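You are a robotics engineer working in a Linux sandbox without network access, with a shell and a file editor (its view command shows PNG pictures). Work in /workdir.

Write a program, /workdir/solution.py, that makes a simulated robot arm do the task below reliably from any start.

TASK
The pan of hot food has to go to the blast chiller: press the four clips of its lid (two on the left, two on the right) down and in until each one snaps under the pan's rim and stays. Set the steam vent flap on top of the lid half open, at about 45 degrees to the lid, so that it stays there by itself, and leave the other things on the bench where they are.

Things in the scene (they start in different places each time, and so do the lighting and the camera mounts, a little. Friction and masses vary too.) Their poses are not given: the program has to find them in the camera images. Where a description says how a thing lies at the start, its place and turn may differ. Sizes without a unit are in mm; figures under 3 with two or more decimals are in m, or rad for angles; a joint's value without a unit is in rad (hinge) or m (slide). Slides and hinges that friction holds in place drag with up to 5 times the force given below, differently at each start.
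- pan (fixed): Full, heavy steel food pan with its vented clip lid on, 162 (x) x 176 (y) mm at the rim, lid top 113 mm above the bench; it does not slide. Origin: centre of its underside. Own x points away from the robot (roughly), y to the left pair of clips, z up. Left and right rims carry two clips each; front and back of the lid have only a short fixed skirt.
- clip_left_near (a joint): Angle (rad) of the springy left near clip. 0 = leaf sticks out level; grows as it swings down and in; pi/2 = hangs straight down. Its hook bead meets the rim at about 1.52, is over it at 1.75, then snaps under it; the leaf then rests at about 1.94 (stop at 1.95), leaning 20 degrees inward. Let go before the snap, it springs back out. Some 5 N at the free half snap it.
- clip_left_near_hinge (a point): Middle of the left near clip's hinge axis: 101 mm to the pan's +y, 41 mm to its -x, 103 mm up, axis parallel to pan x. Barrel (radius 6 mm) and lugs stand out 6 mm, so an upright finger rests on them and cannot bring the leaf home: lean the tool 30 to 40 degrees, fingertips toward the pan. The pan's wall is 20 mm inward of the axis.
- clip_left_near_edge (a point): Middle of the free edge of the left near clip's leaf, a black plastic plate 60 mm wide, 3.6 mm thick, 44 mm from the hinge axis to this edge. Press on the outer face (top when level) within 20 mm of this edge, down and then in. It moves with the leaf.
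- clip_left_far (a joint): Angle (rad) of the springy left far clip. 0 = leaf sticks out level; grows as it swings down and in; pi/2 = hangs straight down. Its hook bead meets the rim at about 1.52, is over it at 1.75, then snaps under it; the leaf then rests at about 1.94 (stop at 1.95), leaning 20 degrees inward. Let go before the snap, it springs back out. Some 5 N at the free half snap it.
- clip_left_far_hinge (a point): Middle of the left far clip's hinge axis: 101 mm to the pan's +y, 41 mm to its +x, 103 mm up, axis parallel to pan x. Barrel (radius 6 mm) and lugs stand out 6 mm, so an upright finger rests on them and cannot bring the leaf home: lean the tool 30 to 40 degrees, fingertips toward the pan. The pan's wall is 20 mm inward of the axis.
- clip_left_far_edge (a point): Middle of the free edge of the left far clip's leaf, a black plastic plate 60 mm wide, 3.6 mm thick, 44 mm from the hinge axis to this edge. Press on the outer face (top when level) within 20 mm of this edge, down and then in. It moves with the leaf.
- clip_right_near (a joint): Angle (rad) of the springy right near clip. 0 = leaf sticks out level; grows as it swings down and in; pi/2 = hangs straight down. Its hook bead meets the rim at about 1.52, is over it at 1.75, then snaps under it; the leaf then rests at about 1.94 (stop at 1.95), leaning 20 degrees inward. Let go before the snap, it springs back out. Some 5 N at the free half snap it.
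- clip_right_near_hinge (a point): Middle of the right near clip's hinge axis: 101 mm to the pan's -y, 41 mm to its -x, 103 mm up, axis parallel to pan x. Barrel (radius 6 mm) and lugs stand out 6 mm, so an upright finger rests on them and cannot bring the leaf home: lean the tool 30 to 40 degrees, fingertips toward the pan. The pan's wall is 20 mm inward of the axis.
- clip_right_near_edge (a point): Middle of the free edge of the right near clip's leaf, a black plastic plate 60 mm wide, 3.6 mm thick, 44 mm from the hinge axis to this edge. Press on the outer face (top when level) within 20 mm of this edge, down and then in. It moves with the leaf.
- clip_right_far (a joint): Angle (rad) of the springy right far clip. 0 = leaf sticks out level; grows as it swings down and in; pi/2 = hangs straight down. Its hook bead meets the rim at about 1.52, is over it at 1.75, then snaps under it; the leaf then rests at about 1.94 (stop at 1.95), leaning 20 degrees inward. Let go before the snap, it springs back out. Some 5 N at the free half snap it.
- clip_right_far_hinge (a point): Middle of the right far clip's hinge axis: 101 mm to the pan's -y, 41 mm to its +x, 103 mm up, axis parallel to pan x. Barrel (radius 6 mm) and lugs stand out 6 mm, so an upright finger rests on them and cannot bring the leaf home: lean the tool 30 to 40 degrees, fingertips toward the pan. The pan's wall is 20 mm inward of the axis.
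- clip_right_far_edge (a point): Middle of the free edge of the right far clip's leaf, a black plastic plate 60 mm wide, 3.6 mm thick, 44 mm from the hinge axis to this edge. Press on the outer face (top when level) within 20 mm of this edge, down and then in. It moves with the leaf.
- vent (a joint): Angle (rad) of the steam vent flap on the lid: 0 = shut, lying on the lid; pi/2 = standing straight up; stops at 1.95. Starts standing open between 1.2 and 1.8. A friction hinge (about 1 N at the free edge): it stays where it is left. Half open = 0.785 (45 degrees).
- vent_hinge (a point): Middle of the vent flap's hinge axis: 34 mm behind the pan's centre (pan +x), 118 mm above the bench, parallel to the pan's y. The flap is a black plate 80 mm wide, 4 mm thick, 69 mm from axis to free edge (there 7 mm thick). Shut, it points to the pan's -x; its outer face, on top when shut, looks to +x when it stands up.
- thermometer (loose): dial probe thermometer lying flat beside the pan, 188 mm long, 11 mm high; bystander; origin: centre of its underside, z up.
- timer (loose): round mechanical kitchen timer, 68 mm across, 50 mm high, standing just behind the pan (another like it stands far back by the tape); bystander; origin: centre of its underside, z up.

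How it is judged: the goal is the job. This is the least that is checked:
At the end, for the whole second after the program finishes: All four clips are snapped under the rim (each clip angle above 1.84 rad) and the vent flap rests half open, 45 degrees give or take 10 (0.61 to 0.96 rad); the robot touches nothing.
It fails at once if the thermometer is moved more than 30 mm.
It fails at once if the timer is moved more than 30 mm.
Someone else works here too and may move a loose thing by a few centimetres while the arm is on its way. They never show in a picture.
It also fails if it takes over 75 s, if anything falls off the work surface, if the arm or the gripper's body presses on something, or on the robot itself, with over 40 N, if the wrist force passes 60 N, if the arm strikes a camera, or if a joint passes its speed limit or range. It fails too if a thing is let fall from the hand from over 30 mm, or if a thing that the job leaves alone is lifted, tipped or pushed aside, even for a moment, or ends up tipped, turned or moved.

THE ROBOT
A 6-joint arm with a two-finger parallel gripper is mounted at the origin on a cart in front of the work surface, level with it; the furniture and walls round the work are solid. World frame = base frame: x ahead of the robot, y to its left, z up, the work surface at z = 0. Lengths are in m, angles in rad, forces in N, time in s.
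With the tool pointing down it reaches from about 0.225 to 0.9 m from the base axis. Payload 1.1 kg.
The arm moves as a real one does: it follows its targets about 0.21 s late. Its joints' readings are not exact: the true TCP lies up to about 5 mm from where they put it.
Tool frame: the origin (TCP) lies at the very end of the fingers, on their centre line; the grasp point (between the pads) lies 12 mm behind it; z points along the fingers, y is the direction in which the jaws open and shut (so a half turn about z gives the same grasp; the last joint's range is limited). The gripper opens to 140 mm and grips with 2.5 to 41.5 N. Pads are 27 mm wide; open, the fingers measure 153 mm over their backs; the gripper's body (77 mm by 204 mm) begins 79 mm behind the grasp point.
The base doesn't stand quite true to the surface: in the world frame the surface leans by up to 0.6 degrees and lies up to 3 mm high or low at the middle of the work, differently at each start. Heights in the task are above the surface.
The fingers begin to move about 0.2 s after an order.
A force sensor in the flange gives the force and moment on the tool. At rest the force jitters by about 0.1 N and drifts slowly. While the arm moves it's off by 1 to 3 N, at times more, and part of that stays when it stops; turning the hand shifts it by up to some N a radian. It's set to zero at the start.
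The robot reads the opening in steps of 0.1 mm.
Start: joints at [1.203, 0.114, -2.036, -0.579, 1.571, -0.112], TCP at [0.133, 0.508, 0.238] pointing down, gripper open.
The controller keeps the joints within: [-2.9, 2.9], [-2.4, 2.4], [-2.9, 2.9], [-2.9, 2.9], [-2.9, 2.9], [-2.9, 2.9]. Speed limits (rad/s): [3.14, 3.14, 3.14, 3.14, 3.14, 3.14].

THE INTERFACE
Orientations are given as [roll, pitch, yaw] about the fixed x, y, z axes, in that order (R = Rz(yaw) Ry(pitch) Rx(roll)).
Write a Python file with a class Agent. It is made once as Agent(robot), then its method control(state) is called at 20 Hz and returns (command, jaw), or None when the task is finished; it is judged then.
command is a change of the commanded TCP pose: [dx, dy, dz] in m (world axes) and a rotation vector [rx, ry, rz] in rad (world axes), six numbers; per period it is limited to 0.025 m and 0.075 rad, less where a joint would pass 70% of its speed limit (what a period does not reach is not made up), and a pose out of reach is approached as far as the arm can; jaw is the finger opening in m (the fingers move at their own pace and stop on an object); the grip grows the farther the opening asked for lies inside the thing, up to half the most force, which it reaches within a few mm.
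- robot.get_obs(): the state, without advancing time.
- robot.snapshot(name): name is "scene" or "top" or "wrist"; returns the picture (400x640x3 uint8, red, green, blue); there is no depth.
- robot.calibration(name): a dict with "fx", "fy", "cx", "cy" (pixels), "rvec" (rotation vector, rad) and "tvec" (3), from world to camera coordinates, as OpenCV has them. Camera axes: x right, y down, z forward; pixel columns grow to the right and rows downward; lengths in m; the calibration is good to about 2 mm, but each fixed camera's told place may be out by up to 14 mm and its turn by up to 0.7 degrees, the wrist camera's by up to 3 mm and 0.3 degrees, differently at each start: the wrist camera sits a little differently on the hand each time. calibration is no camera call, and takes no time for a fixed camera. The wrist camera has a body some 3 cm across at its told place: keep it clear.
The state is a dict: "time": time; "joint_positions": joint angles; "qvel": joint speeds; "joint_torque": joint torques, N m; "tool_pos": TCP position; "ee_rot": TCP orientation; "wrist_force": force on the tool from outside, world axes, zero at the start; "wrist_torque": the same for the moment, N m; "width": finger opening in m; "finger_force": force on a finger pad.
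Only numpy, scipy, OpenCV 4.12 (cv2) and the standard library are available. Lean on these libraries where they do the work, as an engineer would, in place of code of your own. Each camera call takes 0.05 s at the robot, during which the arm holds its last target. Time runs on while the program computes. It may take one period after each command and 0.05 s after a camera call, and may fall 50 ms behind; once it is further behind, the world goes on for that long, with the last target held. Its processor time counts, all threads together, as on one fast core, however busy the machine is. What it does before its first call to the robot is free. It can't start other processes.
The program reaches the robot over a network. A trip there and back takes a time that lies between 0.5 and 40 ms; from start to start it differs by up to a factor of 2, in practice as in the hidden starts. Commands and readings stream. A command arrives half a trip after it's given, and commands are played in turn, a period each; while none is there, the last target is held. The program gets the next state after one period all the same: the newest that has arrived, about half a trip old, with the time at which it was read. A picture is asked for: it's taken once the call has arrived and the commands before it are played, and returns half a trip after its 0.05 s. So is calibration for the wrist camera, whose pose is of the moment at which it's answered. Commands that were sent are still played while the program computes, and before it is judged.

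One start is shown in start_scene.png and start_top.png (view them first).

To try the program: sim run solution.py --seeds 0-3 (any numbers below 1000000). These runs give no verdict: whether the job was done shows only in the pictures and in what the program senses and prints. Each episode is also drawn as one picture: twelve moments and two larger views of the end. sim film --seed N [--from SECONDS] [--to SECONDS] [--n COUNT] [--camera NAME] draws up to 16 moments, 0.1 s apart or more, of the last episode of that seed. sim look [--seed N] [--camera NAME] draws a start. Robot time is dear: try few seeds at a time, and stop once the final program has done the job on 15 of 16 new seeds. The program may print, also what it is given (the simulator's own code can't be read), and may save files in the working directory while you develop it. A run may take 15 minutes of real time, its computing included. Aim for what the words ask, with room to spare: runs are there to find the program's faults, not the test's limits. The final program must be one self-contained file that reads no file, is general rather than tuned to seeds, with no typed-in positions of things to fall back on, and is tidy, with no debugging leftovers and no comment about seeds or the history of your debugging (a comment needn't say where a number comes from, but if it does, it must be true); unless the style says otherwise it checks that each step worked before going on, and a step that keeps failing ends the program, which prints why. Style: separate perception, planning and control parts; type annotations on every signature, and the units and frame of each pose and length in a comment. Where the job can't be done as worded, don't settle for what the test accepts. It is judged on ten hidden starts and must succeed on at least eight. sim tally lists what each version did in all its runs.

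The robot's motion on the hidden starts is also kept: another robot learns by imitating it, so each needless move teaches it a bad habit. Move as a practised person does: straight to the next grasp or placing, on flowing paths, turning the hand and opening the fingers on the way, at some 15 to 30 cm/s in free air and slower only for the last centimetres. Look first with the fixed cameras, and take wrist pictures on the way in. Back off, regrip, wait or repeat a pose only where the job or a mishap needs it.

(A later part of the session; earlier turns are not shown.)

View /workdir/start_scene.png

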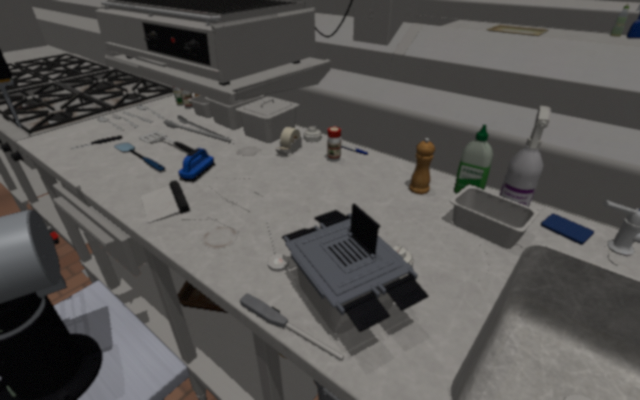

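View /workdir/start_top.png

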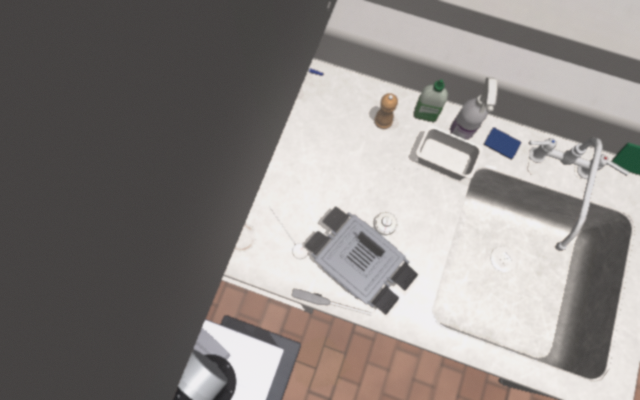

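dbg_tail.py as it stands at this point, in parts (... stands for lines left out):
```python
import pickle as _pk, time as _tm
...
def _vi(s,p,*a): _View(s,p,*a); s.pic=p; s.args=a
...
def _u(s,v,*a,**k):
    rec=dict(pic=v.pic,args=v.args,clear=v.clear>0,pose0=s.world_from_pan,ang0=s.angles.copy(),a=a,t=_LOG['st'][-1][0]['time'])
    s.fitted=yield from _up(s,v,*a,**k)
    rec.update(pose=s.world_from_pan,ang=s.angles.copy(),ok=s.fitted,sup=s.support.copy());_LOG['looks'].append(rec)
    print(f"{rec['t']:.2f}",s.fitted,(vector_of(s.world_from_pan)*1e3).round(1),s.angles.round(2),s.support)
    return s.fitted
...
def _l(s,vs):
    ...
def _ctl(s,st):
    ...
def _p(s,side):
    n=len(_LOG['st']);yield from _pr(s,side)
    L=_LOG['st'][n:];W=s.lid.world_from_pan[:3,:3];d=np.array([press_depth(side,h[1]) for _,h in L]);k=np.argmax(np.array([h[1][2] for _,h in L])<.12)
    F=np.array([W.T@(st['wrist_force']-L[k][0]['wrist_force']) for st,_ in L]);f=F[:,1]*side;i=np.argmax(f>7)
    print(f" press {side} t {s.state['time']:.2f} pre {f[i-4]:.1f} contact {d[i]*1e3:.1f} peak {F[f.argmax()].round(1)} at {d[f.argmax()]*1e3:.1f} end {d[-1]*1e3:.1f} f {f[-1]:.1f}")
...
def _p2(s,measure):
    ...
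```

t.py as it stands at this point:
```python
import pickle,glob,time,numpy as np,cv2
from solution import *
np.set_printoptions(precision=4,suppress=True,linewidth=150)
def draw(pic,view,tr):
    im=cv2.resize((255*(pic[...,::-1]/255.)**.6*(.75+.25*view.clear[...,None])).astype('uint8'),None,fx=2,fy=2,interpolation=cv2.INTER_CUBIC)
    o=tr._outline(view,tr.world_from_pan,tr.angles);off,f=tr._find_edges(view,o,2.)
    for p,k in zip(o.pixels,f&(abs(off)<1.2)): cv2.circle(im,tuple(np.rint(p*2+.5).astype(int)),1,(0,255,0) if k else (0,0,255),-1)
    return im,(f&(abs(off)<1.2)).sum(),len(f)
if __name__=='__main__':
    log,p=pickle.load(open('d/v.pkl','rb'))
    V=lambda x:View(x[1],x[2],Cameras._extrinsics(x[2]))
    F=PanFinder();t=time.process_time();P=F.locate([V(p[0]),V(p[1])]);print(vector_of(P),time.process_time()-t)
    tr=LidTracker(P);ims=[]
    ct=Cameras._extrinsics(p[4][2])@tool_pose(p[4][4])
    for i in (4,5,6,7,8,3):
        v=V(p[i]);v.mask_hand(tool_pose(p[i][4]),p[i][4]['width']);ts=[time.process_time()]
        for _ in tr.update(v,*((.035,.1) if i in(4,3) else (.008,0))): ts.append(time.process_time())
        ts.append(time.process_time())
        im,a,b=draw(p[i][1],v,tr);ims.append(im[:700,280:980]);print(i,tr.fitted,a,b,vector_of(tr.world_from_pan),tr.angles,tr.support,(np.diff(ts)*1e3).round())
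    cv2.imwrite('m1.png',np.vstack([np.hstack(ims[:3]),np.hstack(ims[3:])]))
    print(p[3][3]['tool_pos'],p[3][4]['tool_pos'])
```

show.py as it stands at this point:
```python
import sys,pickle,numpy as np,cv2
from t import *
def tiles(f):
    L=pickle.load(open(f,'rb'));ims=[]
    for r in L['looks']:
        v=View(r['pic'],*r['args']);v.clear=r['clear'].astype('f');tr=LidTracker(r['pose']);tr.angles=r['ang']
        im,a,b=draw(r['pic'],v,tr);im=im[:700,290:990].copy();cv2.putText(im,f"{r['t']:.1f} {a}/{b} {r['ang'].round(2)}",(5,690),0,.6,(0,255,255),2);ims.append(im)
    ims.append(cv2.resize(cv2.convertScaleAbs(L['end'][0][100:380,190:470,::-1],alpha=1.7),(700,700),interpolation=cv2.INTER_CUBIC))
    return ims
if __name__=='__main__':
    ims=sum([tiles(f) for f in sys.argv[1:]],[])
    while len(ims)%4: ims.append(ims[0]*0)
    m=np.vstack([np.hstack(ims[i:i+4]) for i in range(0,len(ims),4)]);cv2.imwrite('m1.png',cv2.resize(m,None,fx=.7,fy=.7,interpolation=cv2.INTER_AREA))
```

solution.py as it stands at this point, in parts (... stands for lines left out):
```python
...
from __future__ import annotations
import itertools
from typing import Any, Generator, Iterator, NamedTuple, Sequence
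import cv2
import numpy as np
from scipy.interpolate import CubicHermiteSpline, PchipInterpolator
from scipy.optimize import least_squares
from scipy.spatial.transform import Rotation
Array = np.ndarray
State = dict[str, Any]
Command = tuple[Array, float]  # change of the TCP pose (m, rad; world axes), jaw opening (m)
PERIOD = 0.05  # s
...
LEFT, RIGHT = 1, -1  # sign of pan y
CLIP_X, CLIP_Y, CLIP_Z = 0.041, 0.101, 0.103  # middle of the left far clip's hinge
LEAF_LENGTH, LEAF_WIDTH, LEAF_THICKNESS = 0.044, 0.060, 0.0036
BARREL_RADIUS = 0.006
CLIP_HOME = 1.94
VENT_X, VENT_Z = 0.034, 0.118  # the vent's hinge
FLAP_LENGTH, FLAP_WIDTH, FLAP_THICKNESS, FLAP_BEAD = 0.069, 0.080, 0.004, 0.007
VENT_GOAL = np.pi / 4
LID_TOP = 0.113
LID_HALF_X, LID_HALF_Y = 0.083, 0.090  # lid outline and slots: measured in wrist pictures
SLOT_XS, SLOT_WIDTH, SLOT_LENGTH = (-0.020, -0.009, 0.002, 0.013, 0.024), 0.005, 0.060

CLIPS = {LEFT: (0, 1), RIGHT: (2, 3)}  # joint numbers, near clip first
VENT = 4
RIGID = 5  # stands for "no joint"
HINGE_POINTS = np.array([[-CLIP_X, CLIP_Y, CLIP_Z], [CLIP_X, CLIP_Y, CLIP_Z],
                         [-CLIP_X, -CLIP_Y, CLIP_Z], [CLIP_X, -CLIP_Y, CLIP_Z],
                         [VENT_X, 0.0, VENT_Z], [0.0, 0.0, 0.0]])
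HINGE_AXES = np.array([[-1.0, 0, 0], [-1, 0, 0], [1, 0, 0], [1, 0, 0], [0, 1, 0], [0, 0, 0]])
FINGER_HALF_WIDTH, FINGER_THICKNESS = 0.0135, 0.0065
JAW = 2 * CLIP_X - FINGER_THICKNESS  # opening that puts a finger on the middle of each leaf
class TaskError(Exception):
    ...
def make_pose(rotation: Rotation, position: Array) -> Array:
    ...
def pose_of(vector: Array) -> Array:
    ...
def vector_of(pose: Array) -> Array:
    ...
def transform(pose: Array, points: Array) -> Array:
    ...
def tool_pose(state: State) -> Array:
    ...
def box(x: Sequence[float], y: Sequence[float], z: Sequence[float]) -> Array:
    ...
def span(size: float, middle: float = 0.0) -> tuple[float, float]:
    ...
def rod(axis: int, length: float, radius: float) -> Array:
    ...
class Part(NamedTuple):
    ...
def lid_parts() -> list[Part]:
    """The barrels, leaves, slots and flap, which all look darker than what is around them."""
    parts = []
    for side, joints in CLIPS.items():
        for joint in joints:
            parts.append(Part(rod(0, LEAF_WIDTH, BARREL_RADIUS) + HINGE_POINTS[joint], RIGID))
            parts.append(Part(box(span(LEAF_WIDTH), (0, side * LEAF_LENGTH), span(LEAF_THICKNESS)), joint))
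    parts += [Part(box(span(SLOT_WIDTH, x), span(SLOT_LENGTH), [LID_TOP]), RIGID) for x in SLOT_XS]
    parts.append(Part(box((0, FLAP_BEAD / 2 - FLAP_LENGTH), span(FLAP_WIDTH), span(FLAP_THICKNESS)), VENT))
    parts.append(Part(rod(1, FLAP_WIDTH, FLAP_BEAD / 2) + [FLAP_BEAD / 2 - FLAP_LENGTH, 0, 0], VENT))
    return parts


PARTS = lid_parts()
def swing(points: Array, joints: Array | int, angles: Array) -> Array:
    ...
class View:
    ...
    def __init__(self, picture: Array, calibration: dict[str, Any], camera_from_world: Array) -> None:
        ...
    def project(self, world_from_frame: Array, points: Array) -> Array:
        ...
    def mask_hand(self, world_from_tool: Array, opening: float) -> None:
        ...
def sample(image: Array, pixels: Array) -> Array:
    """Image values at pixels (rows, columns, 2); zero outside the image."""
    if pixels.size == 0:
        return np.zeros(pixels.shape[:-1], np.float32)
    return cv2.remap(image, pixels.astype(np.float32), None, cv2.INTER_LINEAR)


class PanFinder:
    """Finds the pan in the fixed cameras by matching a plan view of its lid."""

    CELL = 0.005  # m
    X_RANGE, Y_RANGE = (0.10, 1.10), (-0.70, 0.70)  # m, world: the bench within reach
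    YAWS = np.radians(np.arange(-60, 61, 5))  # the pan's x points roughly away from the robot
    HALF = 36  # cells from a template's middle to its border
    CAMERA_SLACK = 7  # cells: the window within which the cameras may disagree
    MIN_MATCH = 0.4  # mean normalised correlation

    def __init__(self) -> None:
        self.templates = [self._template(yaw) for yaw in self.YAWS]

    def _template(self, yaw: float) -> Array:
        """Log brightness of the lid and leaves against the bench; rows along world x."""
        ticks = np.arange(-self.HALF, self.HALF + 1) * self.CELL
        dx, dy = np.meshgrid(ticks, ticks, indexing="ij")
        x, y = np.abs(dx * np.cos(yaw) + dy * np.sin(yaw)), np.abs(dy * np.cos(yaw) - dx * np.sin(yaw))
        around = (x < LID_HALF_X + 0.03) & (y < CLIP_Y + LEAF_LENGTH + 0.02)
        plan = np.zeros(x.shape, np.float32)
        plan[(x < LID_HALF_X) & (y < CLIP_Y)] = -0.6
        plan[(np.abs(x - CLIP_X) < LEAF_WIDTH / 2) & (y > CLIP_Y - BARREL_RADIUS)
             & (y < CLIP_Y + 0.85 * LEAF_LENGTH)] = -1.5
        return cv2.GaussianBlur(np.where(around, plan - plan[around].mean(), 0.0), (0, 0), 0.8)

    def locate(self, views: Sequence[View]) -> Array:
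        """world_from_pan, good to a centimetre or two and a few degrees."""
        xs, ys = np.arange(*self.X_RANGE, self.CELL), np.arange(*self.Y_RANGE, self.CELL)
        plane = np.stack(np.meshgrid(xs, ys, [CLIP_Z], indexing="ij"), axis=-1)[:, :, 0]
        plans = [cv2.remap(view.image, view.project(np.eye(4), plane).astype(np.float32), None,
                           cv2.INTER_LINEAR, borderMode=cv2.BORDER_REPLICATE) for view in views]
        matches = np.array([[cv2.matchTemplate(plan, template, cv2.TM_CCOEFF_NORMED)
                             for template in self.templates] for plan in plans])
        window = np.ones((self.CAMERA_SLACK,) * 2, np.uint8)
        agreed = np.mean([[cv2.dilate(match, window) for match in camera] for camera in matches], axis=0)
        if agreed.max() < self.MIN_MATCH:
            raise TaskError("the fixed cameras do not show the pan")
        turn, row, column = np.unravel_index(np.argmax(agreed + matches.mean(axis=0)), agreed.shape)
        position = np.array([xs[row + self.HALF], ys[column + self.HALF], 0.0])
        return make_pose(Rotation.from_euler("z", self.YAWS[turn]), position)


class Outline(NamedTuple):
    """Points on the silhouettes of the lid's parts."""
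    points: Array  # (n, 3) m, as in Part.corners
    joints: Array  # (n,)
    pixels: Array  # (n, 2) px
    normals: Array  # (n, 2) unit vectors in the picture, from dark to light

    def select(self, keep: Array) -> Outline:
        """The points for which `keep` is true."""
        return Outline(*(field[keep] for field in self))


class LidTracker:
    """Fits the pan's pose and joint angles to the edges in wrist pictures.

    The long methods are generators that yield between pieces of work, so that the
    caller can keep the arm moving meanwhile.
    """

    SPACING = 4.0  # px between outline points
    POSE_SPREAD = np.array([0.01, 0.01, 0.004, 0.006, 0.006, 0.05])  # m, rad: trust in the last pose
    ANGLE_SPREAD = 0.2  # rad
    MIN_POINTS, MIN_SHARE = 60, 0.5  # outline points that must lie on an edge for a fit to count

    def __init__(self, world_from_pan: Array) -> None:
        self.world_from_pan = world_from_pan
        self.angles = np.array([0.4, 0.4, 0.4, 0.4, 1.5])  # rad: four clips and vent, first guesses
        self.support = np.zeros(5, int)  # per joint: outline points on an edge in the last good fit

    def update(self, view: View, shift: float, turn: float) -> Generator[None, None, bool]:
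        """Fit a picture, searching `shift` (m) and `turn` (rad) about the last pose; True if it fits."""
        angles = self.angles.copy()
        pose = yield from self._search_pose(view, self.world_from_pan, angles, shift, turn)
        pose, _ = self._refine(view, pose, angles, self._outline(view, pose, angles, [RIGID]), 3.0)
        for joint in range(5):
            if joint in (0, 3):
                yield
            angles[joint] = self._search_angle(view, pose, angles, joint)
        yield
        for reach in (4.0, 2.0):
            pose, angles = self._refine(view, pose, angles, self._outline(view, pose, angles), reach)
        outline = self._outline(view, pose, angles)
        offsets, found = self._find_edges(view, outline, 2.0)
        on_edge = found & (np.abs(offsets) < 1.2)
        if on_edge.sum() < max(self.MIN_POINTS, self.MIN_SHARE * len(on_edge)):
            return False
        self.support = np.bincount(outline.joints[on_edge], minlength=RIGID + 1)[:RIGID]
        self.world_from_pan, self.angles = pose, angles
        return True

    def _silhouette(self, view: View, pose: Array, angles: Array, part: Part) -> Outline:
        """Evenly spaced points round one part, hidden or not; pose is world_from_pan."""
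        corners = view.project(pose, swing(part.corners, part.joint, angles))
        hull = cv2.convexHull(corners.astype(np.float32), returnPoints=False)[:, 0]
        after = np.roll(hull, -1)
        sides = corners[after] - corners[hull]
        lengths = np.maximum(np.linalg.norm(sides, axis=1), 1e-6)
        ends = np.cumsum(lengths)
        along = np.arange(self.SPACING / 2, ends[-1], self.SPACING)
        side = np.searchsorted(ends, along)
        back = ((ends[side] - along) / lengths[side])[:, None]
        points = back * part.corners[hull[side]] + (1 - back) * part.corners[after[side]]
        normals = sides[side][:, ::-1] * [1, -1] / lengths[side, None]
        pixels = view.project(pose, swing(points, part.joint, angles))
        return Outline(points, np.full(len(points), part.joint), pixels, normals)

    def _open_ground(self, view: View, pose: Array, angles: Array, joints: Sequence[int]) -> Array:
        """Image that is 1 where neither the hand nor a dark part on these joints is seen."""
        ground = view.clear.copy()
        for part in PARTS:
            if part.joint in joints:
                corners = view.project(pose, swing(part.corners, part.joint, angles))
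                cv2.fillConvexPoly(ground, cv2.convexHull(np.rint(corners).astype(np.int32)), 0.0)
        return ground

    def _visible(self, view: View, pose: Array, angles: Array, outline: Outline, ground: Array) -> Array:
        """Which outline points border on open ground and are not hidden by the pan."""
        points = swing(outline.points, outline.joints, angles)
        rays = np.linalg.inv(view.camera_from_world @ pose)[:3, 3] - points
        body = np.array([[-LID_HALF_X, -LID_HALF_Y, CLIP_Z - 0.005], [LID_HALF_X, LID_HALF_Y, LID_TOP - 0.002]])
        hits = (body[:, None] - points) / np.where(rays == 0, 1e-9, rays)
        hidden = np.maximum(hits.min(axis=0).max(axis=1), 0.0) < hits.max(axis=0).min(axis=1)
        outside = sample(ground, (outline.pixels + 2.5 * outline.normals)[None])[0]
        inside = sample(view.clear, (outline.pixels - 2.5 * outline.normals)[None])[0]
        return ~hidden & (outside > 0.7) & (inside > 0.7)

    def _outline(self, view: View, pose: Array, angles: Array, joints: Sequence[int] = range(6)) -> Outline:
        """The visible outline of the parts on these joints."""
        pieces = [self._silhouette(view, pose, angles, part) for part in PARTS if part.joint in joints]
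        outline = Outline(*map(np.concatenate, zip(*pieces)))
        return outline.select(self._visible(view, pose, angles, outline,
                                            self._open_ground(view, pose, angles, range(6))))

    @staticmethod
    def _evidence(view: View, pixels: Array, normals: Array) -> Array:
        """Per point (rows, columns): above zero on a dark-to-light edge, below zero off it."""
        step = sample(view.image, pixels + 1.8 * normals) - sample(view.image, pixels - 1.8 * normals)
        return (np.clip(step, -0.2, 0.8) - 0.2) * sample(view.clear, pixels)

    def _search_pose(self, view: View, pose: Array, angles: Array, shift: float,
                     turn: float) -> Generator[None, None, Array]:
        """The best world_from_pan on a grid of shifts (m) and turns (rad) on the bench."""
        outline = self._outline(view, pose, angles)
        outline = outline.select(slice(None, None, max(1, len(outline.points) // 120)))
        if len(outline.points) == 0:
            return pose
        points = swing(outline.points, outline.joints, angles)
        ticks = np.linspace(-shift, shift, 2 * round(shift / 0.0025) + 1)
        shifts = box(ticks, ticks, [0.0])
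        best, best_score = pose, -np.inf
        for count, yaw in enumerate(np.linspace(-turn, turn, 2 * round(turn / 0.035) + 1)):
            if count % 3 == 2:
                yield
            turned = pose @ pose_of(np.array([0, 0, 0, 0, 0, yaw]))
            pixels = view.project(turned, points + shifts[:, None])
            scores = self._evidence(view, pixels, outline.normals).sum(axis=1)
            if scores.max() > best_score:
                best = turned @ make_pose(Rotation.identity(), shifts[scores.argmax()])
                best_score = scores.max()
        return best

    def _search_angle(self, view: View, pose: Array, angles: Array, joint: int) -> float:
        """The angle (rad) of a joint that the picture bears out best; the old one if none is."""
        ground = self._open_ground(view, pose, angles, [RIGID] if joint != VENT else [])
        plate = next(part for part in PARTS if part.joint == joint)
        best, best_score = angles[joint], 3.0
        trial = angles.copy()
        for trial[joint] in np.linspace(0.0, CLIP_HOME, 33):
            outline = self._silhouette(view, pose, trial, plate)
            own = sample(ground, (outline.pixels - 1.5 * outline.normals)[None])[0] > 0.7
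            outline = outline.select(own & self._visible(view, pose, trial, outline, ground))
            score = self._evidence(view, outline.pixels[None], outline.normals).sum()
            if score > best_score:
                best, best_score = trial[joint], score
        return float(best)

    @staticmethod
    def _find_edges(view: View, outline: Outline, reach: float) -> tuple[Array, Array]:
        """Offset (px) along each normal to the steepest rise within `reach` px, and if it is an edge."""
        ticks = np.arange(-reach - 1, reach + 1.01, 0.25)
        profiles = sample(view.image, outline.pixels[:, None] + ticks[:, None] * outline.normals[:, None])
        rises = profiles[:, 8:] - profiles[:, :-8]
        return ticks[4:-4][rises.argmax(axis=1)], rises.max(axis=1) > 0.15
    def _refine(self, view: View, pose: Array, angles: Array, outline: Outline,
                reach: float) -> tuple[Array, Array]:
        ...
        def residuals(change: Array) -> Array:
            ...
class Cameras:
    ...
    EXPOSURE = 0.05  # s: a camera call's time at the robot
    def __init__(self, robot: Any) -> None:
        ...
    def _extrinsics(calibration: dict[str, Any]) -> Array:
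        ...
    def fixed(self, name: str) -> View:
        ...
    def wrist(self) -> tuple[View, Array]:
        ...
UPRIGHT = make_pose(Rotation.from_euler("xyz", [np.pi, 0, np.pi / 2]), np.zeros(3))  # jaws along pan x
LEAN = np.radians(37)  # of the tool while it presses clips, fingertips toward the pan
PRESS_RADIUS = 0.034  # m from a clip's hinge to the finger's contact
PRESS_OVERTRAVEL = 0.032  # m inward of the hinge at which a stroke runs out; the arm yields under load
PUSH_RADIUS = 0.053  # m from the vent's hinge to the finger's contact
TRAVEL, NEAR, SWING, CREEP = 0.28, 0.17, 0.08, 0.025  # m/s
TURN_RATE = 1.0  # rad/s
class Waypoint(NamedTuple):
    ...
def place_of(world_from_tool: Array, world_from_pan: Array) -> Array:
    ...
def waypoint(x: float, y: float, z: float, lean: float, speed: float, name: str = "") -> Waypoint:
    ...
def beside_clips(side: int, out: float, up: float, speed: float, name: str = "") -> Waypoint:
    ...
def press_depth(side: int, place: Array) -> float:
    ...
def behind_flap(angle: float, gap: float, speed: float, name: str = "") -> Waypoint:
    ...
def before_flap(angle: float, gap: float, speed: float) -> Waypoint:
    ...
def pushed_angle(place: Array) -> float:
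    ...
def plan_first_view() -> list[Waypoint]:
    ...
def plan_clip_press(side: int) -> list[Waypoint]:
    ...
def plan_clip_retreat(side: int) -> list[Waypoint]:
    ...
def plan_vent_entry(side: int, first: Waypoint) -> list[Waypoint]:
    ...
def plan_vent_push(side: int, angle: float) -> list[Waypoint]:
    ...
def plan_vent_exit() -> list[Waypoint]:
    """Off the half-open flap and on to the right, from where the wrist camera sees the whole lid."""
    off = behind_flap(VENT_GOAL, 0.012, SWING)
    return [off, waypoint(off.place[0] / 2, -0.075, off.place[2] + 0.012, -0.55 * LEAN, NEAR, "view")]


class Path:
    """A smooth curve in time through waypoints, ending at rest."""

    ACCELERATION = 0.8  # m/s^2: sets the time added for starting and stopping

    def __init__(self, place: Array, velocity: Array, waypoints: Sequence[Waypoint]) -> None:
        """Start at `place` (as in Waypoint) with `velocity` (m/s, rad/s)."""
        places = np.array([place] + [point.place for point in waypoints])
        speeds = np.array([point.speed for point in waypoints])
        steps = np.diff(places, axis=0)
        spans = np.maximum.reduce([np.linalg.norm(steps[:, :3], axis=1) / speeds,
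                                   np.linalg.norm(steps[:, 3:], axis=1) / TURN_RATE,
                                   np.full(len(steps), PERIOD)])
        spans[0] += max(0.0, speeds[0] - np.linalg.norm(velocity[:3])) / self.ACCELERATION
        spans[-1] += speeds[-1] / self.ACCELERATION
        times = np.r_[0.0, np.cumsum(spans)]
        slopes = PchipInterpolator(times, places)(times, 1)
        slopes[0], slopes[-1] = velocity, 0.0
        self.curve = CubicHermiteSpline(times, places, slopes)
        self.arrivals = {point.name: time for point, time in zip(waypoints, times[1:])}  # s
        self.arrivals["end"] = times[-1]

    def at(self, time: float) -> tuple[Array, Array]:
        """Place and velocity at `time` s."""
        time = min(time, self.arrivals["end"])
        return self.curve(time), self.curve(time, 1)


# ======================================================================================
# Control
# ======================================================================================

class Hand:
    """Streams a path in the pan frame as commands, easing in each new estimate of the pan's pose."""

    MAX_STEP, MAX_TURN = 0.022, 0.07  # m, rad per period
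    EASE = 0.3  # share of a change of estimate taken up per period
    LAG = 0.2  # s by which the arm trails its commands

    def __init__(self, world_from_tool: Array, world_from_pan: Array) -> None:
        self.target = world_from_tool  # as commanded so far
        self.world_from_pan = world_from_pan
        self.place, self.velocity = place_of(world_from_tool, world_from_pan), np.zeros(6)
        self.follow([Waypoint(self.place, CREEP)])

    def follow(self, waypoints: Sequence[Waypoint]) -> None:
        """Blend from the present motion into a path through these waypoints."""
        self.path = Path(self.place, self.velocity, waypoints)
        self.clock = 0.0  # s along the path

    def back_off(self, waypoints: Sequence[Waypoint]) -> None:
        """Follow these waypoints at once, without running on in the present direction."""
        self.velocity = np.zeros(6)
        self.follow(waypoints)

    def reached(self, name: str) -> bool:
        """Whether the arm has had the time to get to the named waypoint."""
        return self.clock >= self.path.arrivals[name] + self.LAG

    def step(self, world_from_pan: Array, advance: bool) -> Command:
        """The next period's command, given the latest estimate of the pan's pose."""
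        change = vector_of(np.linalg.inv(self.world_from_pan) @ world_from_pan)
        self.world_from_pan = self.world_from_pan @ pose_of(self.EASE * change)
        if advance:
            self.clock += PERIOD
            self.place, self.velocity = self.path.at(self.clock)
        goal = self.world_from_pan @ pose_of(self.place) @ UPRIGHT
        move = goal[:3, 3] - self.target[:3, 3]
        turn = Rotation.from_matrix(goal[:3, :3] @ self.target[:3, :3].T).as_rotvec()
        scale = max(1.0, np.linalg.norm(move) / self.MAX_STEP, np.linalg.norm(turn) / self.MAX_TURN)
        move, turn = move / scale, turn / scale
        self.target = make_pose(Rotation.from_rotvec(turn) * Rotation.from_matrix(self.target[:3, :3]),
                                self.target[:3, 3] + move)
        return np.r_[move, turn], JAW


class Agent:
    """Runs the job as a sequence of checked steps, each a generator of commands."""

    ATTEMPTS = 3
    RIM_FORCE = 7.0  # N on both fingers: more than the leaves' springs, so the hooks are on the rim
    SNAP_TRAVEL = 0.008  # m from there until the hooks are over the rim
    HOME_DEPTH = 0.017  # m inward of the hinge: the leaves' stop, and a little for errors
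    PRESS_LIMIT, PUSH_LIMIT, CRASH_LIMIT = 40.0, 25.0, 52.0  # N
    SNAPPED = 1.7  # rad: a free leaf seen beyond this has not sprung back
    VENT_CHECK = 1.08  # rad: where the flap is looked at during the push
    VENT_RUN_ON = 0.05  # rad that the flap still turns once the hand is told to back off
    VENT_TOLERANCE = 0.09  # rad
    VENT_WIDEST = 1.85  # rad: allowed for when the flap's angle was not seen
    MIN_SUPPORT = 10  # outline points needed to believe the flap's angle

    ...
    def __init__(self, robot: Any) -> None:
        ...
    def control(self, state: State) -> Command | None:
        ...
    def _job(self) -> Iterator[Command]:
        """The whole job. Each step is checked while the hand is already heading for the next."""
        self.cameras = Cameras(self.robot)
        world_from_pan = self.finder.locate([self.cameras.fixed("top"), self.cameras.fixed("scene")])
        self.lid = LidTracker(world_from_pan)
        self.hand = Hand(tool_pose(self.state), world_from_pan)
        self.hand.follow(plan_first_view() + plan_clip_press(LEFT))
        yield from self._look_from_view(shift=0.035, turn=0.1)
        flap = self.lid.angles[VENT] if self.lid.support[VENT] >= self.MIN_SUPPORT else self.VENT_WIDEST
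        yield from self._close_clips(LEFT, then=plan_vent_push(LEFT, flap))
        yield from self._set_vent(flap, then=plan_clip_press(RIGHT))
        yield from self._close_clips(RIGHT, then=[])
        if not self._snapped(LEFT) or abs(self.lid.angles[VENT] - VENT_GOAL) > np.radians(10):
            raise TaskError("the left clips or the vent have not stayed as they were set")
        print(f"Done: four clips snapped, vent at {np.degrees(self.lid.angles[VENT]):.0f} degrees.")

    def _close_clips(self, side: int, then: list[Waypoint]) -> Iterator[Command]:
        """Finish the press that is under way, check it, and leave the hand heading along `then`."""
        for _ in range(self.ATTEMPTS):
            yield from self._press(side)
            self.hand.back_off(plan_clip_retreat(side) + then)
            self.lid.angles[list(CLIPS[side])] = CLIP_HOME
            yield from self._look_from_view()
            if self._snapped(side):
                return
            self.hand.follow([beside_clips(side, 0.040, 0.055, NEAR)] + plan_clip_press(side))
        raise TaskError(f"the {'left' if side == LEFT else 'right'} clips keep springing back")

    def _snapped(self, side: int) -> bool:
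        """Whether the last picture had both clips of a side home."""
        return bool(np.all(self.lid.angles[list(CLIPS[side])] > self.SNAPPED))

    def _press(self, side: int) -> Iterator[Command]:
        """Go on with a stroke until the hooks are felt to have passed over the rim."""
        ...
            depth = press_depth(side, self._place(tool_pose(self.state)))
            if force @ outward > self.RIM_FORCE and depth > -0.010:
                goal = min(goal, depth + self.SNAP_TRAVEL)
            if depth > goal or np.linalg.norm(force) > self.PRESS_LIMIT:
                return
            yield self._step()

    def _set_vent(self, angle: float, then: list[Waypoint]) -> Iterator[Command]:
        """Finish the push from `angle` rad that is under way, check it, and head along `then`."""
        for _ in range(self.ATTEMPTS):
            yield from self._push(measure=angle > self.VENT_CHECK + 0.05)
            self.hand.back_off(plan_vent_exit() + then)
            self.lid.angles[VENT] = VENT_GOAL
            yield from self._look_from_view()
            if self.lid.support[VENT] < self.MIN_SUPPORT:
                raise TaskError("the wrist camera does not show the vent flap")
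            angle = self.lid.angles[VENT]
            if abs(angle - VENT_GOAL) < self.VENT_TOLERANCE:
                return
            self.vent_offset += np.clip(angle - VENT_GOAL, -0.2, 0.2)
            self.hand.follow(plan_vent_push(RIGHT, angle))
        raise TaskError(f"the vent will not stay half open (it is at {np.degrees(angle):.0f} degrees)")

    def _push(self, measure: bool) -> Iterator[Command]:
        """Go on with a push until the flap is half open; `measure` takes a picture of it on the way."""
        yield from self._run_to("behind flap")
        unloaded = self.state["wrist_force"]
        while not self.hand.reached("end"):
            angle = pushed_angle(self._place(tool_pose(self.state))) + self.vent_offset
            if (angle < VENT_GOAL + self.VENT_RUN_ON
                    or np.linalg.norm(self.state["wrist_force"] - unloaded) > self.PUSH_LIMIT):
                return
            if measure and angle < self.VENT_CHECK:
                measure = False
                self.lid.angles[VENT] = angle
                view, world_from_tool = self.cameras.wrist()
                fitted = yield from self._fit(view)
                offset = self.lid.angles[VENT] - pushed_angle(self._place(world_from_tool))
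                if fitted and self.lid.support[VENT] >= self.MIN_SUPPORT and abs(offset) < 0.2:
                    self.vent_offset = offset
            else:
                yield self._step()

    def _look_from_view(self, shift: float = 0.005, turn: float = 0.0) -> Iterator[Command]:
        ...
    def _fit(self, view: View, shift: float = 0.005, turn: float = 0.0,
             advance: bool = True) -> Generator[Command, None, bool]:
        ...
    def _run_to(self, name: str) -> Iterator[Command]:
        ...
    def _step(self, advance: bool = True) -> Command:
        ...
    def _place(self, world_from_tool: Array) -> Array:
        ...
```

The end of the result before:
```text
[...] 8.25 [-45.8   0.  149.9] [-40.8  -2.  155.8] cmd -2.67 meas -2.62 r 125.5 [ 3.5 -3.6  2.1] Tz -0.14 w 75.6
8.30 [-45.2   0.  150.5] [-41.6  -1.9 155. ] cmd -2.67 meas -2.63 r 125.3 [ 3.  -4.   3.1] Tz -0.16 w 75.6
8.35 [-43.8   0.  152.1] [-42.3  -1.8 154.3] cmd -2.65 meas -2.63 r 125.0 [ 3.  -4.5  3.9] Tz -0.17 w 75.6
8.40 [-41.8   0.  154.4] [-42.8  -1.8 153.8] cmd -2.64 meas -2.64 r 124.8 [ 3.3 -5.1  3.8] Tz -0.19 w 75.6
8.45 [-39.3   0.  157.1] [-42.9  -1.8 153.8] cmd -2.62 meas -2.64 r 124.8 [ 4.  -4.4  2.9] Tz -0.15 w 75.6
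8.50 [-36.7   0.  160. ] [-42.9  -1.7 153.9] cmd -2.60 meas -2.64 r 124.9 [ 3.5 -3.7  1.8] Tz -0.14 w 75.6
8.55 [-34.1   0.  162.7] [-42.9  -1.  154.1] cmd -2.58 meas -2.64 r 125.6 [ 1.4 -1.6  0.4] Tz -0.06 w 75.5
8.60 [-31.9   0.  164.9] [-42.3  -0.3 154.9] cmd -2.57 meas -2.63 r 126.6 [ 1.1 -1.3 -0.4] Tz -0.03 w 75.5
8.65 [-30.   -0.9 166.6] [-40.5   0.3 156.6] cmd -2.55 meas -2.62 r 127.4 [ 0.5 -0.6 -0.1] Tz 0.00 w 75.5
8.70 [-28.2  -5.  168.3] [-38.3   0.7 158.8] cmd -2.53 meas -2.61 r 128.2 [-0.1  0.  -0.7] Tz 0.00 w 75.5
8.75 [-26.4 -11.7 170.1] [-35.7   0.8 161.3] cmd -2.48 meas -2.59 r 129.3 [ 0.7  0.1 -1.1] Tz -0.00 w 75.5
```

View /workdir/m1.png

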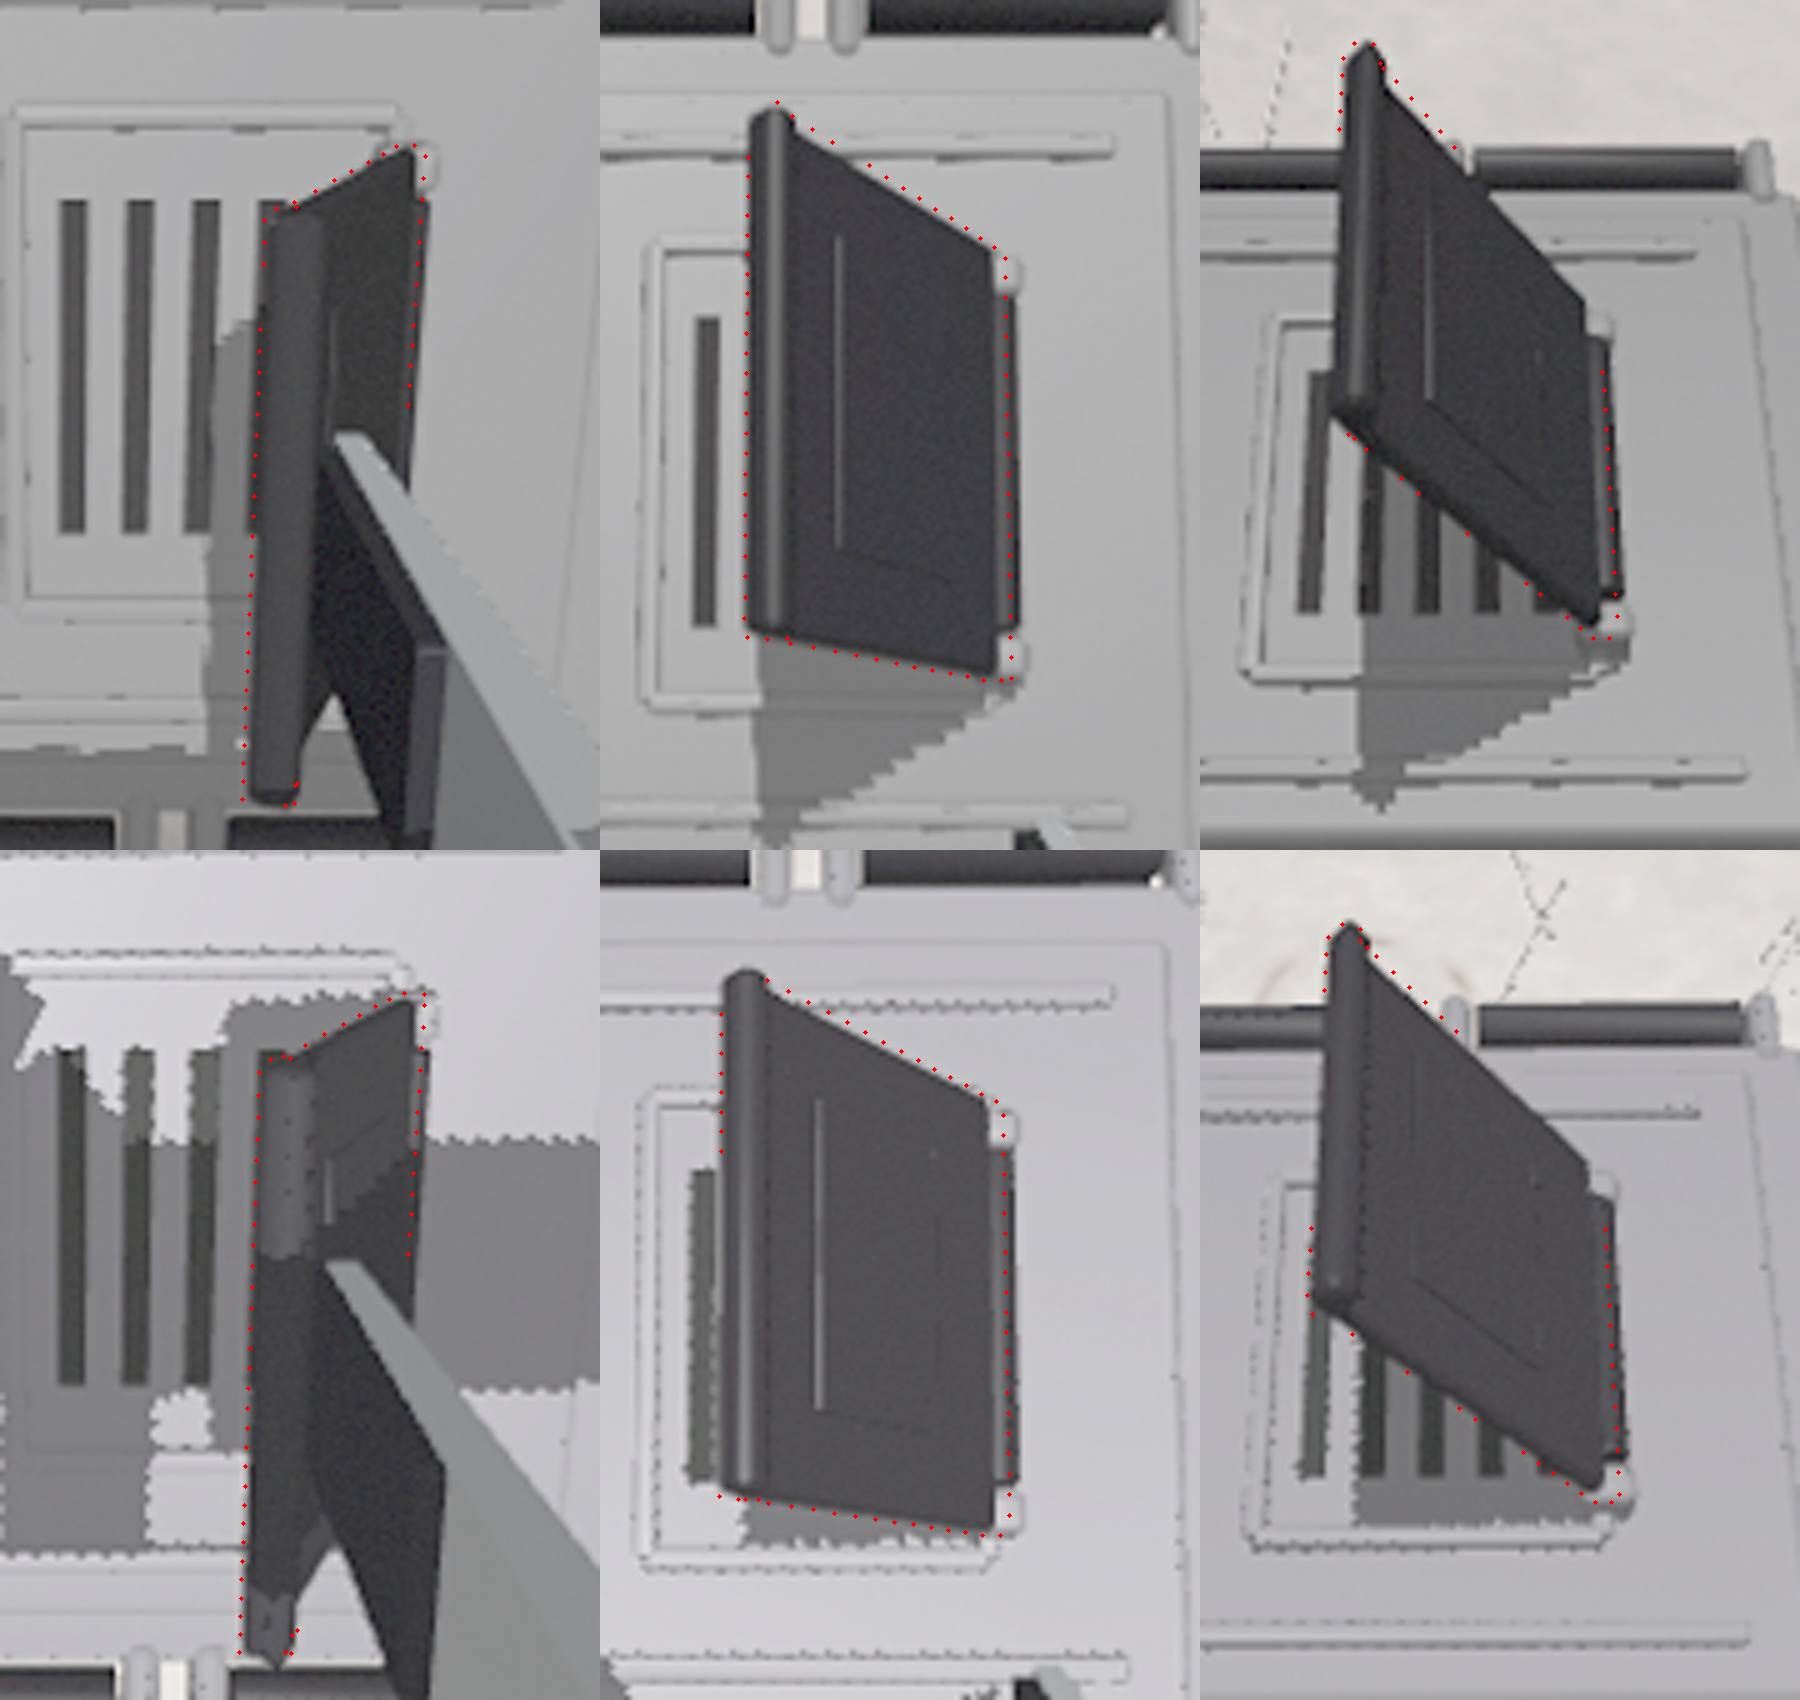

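```bash
cd /workdir; python - <<'E'
s=open('solution.py').read()
def rep(a,b):
    global s
    assert s.count(a)==1,a
    s=s.replace(a,b)
rep('''    parts.append(Part(box((0, FLAP_BEAD / 2 - FLAP_LENGTH), span(FLAP_WIDTH), span(FLAP_THICKNESS)), VENT))
    parts.append(Part(rod(1, FLAP_WIDTH, FLAP_BEAD / 2) + [FLAP_BEAD / 2 - FLAP_LENGTH, 0, 0], VENT))
''','''    bead = FLAP_BEAD / 2
    parts.append(Part(box((-bead, bead - FLAP_LENGTH), span(FLAP_WIDTH), span(FLAP_THICKNESS)), VENT))
    parts.append(Part(rod(1, FLAP_WIDTH, bead) + [bead - FLAP_LENGTH, 0, 0], VENT))
    parts.append(Part(rod(1, VENT_BARREL_LENGTH, bead) + HINGE_POINTS[VENT], RIGID))
''')
rep('''LID_HALF_X, LID_HALF_Y = 0.083, 0.090  # lid outline and slots: measured in wrist pictures
''','''LID_HALF_X, LID_HALF_Y = 0.083, 0.090  # this line and the next two: measured in wrist pictures
VENT_BARREL_LENGTH = 0.064
''')
rep('''        self.support = np.zeros(5, int)  # per joint: outline points on an edge in the last good fit
''','''        self.seen: set[int] = set()  # of the last good fit: the flap, and leaves found sticking out
''')
a=s.index("        for joint in range(5):\n");b=s.index("    def _silhouette")
s=s[:a]+'''        seen = set()
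        for joint in range(5):
            if joint == 2:
                yield
            angle = self._search_angle(view, pose, angles, joint)
            if angle is not None:
                angles[joint] = angle
                seen.add(joint)
        yield
        joints = [RIGID, *seen]
        for reach in (4.0, 2.0):
            pose, angles = self._refine(view, pose, angles, self._outline(view, pose, angles, joints), reach)
        offsets, found = self._find_edges(view, self._outline(view, pose, angles, joints), 2.0)
        on_edge = found & (np.abs(offsets) < 1.2)
        if on_edge.sum() < max(self.MIN_POINTS, self.MIN_SHARE * len(on_edge)):
            return False
        self.world_from_pan, self.angles, self.seen = pose, angles, seen
        return True

'''+s[b:]
rep("joints: Sequence[int] = range(6)) -> Outline","joints: Sequence[int]) -> Outline")
rep('''        outline = self._outline(view, pose, angles)
        outline = outline.select(slice''','''        joints = [RIGID, VENT, *np.flatnonzero(angles[:VENT] < CLIP_HOME)]
        outline = self._outline(view, pose, angles, joints)
        outline = outline.select(slice''')
a=s.index("    def _search_angle");b=s.index("    @staticmethod\n    def _find_edges")
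s=s[:a]+'''    def _search_angle(self, view: View, pose: Array, angles: Array, joint: int) -> float | None:
        """The angle (rad) at which the flap is seen, or a leaf is seen sticking out; None if it is not.

        Most of the plate's outline has to show, so that a shadow's edge does not pass for it.
        """
        ground = self._open_ground(view, pose, angles, [] if joint == VENT else [RIGID])
        plate = next(part for part in PARTS if part.joint == joint)
        best, best_score = None, self.MIN_PLATE_SCORE
        trial = angles.copy()
        for angle in self.FLAP_ANGLES if joint == VENT else self.LOOSE_LEAF_ANGLES:
            trial[joint] = angle
            outline = self._silhouette(view, pose, trial, plate)
            own = sample(ground, (outline.pixels - 1.5 * outline.normals)[None])[0] > 0.7
            outline = outline.select(own & self._visible(view, pose, trial, outline, ground))
            evidence = self._evidence(view, outline.pixels[None], outline.normals)
            if evidence.sum() > best_score and np.mean(evidence > 0) > self.MIN_PLATE_SHARE:
                best, best_score = float(angle), evidence.sum()
        return best

'''+s[b:]
rep('''for a fit to count
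''','''for a fit to count
    MIN_PLATE_SCORE, MIN_PLATE_SHARE = 2.0, 0.6  # evidence needed to say that a plate is seen
    FLAP_ANGLES = np.arange(0.0, 1.96, 0.04)  # rad
    LOOSE_LEAF_ANGLES = np.arange(-0.1, 1.21, 0.06)  # rad: a leaf that has not snapped springs out
''')
rep("flap = self.lid.angles[VENT] if self.lid.support[VENT] >= self.MIN_SUPPORT else self.VENT_WIDEST","flap = self.lid.angles[VENT] if VENT in self.lid.seen else self.VENT_WIDEST")
rep("    MIN_SUPPORT = 10  # outline points needed to believe the flap's angle\n","")
rep("    SNAPPED = 1.7  # rad: a free leaf seen beyond this has not sprung back\n","")
rep("    VENT_RUN_ON = 0.05  # rad that the flap still turns once the hand is told to back off\n","")
rep("VENT_CHECK = 1.08","VENT_CHECK = 1.04")
rep("self.VENT_CHECK + 0.05","self.VENT_CHECK + 0.08")
rep('''            if (angle < VENT_GOAL + self.VENT_RUN_ON
                    or np.linalg.norm(self.state["wrist_force"] - unloaded) > self.PUSH_LIMIT):''','''            if angle < VENT_GOAL or np.linalg.norm(self.state["wrist_force"] - unloaded) > self.PUSH_LIMIT:''')
rep("if self.lid.support[VENT] < self.MIN_SUPPORT:","if VENT not in self.lid.seen:")
rep("self.lid.support[VENT] >= self.MIN_SUPPORT and","VENT in self.lid.seen and")
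rep('''        if not self._snapped(LEFT) or abs(self.lid.angles[VENT] - VENT_GOAL) > np.radians(10):
            raise TaskError("the left clips or the vent have not stayed as they were set")
''','''        if abs(self.lid.angles[VENT] - VENT_GOAL) > np.radians(10):
            raise TaskError("the vent has not stayed half open")
''')
a=s.index("    def _snapped");b=s.index("    def _set_vent")
s=s[:a]+'''    def _press(self, side: int) -> Generator[Command, None, bool]:
        """Go on with a stroke until the hooks are felt to have passed the rim; False if it is blocked."""
        yield from self._run_to("above leaves")
        unloaded = self.state["wrist_force"]
        outward = side * self.lid.world_from_pan[:3, 1]
        goal = self.HOME_DEPTH
        while not self.hand.reached("end"):
            force = self.state["wrist_force"] - unloaded
            depth = press_depth(side, self._place(tool_pose(self.state)))
            if force @ outward > self.RIM_FORCE and depth > self.RIM_DEPTHS[0]:
                # Beyond the rim, what resists is the stop of a leaf that is already home.
                goal = min(goal, depth + self.SNAP_TRAVEL if depth < self.RIM_DEPTHS[1] else depth)
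            if depth >= goal:
                return True
            if np.linalg.norm(force) > self.PRESS_LIMIT:
                break
            yield self._step()
        return False

'''+s[b:]
rep('''            yield from self._press(side)
''','''            pressed = yield from self._press(side)
''')
rep("if self._snapped(side):","if pressed and self.lid.seen.isdisjoint(CLIPS[side]):")
rep("clips keep springing back","clips will not snap")
rep('''    SNAP_TRAVEL =''','''    RIM_DEPTHS = (-0.011, 0.007)  # m inward of the hinge: where, errors included, the hooks meet the rim
    SNAP_TRAVEL =''')
open('solution.py','w').write(s)
d=open('dbg_tail.py').read()
d=d.replace("sup=s.support.copy()","seen=set(s.seen)").replace("s.support)","s.seen)").replace("yield from _pr(s,side)","ok=yield from _pr(s,side)").replace("f {f[-1]:.1f}\")","f {f[-1]:.1f}\",ok)\n    return ok")
open('dbg_tail.py','w').write(d)
t=open('t.py').read().replace("tr.angles);off","tr.angles,[RIGID,*tr.seen]);off");open('t.py','w').write(t)
t=open('show.py').read().replace("tr.angles=r['ang']","tr.angles=r['ang'];tr.seen=r['seen']");open('show.py','w').write(t)
E
cat > replay.py <<'E'
import glob,pickle,time,sys
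from t import *
def run(g):
    ts=[time.process_time()]
    while True:
        try: next(g);ts.append(time.process_time())
        except StopIteration as e: ts.append(time.process_time());return e.value,np.diff(ts)
def stats(tr,v,j):
    pose,ang=tr.world_from_pan,tr.angles.copy();g=tr._open_ground(v,pose,ang,[] if j==VENT else [RIGID]);pl=next(p for p in PARTS if p.joint==j);b=(0,0,0)
    for a in tr.FLAP_ANGLES if j==VENT else tr.LOOSE_LEAF_ANGLES:
        ang[j]=a;o=tr._silhouette(v,pose,ang,pl);own=sample(g,(o.pixels-1.5*o.normals)[None])[0]>.7
        o=o.select(own&tr._visible(v,pose,ang,o,g));e=tr._evidence(v,o.pixels[None],o.normals)
        if e.size and e.sum()>b[0]: b=(e.sum(),np.mean(e>0),a)
    return f"{b[0]:4.1f}/{b[1]:.2f}"
if __name__=='__main__':
  for f in sorted(glob.glob('d/r_*'))[-int(sys.argv[1]):]:
    L=pickle.load(open(f,'rb'));print(f)
    for r in L['looks']:
        v=View(r['pic'],*r['args']);v.clear=r['clear'].astype('f');tr=LidTracker(r['pose0']);tr.angles=r['ang0'].copy();tr.angles[:4][tr.angles[:4]>1.3]=CLIP_HOME
        ok,ts=run(tr.update(v,*r['a']));_,a,b=draw(r['pic'],v,tr)
        print(f"{r['t']:5.1f}",ok,a,b,(vector_of(tr.world_from_pan)*1e3).round(1),tr.angles.round(2),*[stats(tr,v,j) for j in range(5)],tr.seen,(ts*1e3).astype(int))
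E
OMP_NUM_THREADS=1 python replay.py 4
```

```text
d/r_1799214864688086548.pkl
  3.1 True 228 246 [ 500.5 -171.     3.7    6.8    4.9 -393. ] [0.53 0.68 0.4  0.4  1.56] 18.7/1.00 19.1/1.00  0.1/0.44  0.0/0.00 22.6/1.00 {0, 1, 4} [26 28 38 17 23]
  3.6 True 243 260 [ 500.4 -170.8    3.9    7.2    7.5 -393.8] [0.54 0.68 0.4  0.4  1.55] 20.1/1.00 20.5/1.00  0.0/0.00  0.2/0.80 22.1/1.00 {0, 1, 4} [21 17 20]
  7.8 True 132 140 [ 500.2 -171.4    3.6    8.2    9.4 -395.7] [0.54 0.67 0.4  0.4  1.53]  2.7/0.55  8.0/0.60  0.0/0.00  0.0/0.00 16.2/1.00 {4} [19 17 17]
 11.0 True 199 212 [ 499.  -171.7    3.2    3.5    9.1 -390.8] [1.94 1.94 0.3  0.38 0.94]  0.0/0.00  0.0/0.00 12.4/1.00 10.8/1.00 22.0/0.70 {2, 3, 4} [17 18 17]
 11.4 True 203 217 [ 499.1 -172.1    2.9    3.1    6.2 -388.1] [1.94 1.94 0.28 0.34 0.96]  0.0/0.00  0.0/0.00 13.5/1.00 13.2/1.00 18.9/0.69 {2, 3, 4} [19 17 19]
 16.1 True 123 175 [ 500.3 -168.7   -0.2    0.7    8.2 -389.8] [1.94 1.94 0.23 0.34 0.95]  0.0/0.00  0.0/0.00  0.0/0.00  0.0/0.00 20.9/0.70 {4} [20 17 19]
d/r_1799215081306383012.pkl
  2.9 True 214 235 [616.6 -60.   -0.7   3.6   6.7 116.5] [0.22 0.34 0.4  0.23 1.57] 14.9/1.00 14.5/0.97  0.0/0.00  3.9/0.89 15.5/0.94 {0, 1, 3, 4} [21 24 40 19 22]
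  6.1 True 130 136 [616.9 -59.2   0.3   4.9   8.8 116.5] [1.94 1.94 0.33 0.22 1.55]  0.0/0.00  0.0/0.00  0.0/0.00  0.0/0.00 12.7/0.96 {4} [22 18 17]
  7.6 True 232 270 [615.8 -59.   -0.    2.1  11.3 115.8] [1.94 1.94 0.67 0.23 1.08]  0.0/0.00  0.0/0.00  2.4/1.00  1.2/1.00 10.2/0.76 {2, 4} [20 19 20]
  9.1 True 177 193 [615.6 -59.6  -0.7  -0.2  14.1 119.8] [1.94 1.94 0.5  0.23 0.83]  0.0/0.00  0.0/0.50 15.7/1.00 10.2/1.00 20.5/0.77 {2, 3, 4} [19 19 19]
 12.7 True 171 202 [615.8 -60.9  -0.4  -5.6  12.6 118.3] [1.94 1.94 1.94 1.94 0.81]  0.0/0.00  0.0/0.00  0.0/0.00  0.0/0.00 10.6/0.62 {4} [19 17 18]
d/r_1799215083238347438.pkl
  3.0 True 226 239 [ 565.5 -119.    -1.1   13.1    0.3 -107. ] [ 0.43  0.56  0.08 -0.    1.43] 17.4/1.00 17.4/1.00  6.5/1.00  6.6/1.00 17.2/0.92 {0, 1, 2, 3, 4} [21 24 36 19 21]
  6.2 True 134 148 [ 565.6 -118.4    0.5   12.6    0.5 -105.2] [1.94 1.94 0.07 0.01 1.41]  0.0/0.00  0.0/0.00  4.7/1.00  6.7/0.92 11.6/1.00 {2, 3, 4} [20 17 18]
  7.6 True 232 262 [ 564.4 -118.    -1.1    6.8    4.7 -106. ] [1.94 1.94 0.37 0.02 1.12]  0.0/0.00  0.0/0.00  3.6/1.00  1.8/1.00 17.5/0.95 {2, 4} [23 19 22]
  9.3 True 221 243 [ 565.4 -119.    -1.6   11.8    0.5 -106.7] [1.94 1.94 0.1  0.03 0.88]  0.0/0.00  0.2/1.00 17.4/0.97 11.0/1.00 35.9/1.00 {2, 3, 4} [20 19 20]
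 12.9 True 173 211 [ 565.4 -118.4   -1.6    2.6    1.2 -108.1] [1.94 1.94 1.94 1.94 0.86]  0.0/0.00  0.0/0.00  0.0/0.00  0.0/0.00 23.6/0.83 {4} [21 19 18]
d/r_1799215084866920507.pkl
  2.8 True 194 227 [ 529.3 -145.5   -2.6   -2.5   -0.9  459.2] [0.11 0.39 0.4  0.12 1.65] 16.3/1.00 14.5/1.00  3.0/1.00  4.3/0.91 18.5/1.00 {0, 1, 3, 4} [20 24 33 16 20]
  5.9 True 131 138 [ 528.6 -143.6   -2.3   -0.6    1.4  457.4] [1.94 1.94 0.26 0.07 1.63]  0.0/0.00  0.0/0.00  0.0/0.00  3.6/0.83 13.0/1.00 {3, 4} [20 16 18]
  7.5 True 253 260 [ 528.2 -143.4   -1.1   -3.5    0.9  462.4] [1.94 1.94 0.52 0.07 1.11]  0.0/0.00  0.0/0.00  2.4/1.00  1.2/1.00 22.1/0.85 {2, 4} [21 18 20]
  9.2 True 181 194 [ 529.3 -143.6   -1.8   -0.2   -2.2  462.4] [1.94 1.94 0.27 0.02 0.8 ]  0.0/0.00  0.2/1.00 17.1/1.00 11.0/1.00 28.7/0.96 {2, 3, 4} [18 18 18]
 12.7 True 170 200 [ 530.2 -144.5   -1.7   -2.5   -8.   461.5] [1.94 1.94 1.94 1.94 0.8 ]  0.0/0.00  0.0/0.00  3.3/0.45  2.4/0.43 21.8/0.71 {4} [18 18 19]
 16.9 True 172 200 [ 530.1 -144.5   -1.6   -3.3   -7.8  461. ] [1.94 1.94 1.94 1.94 0.79]  0.0/0.00  0.0/0.00  3.1/0.45  2.4/0.43 21.7/0.68 {4} [19 19 18]
```

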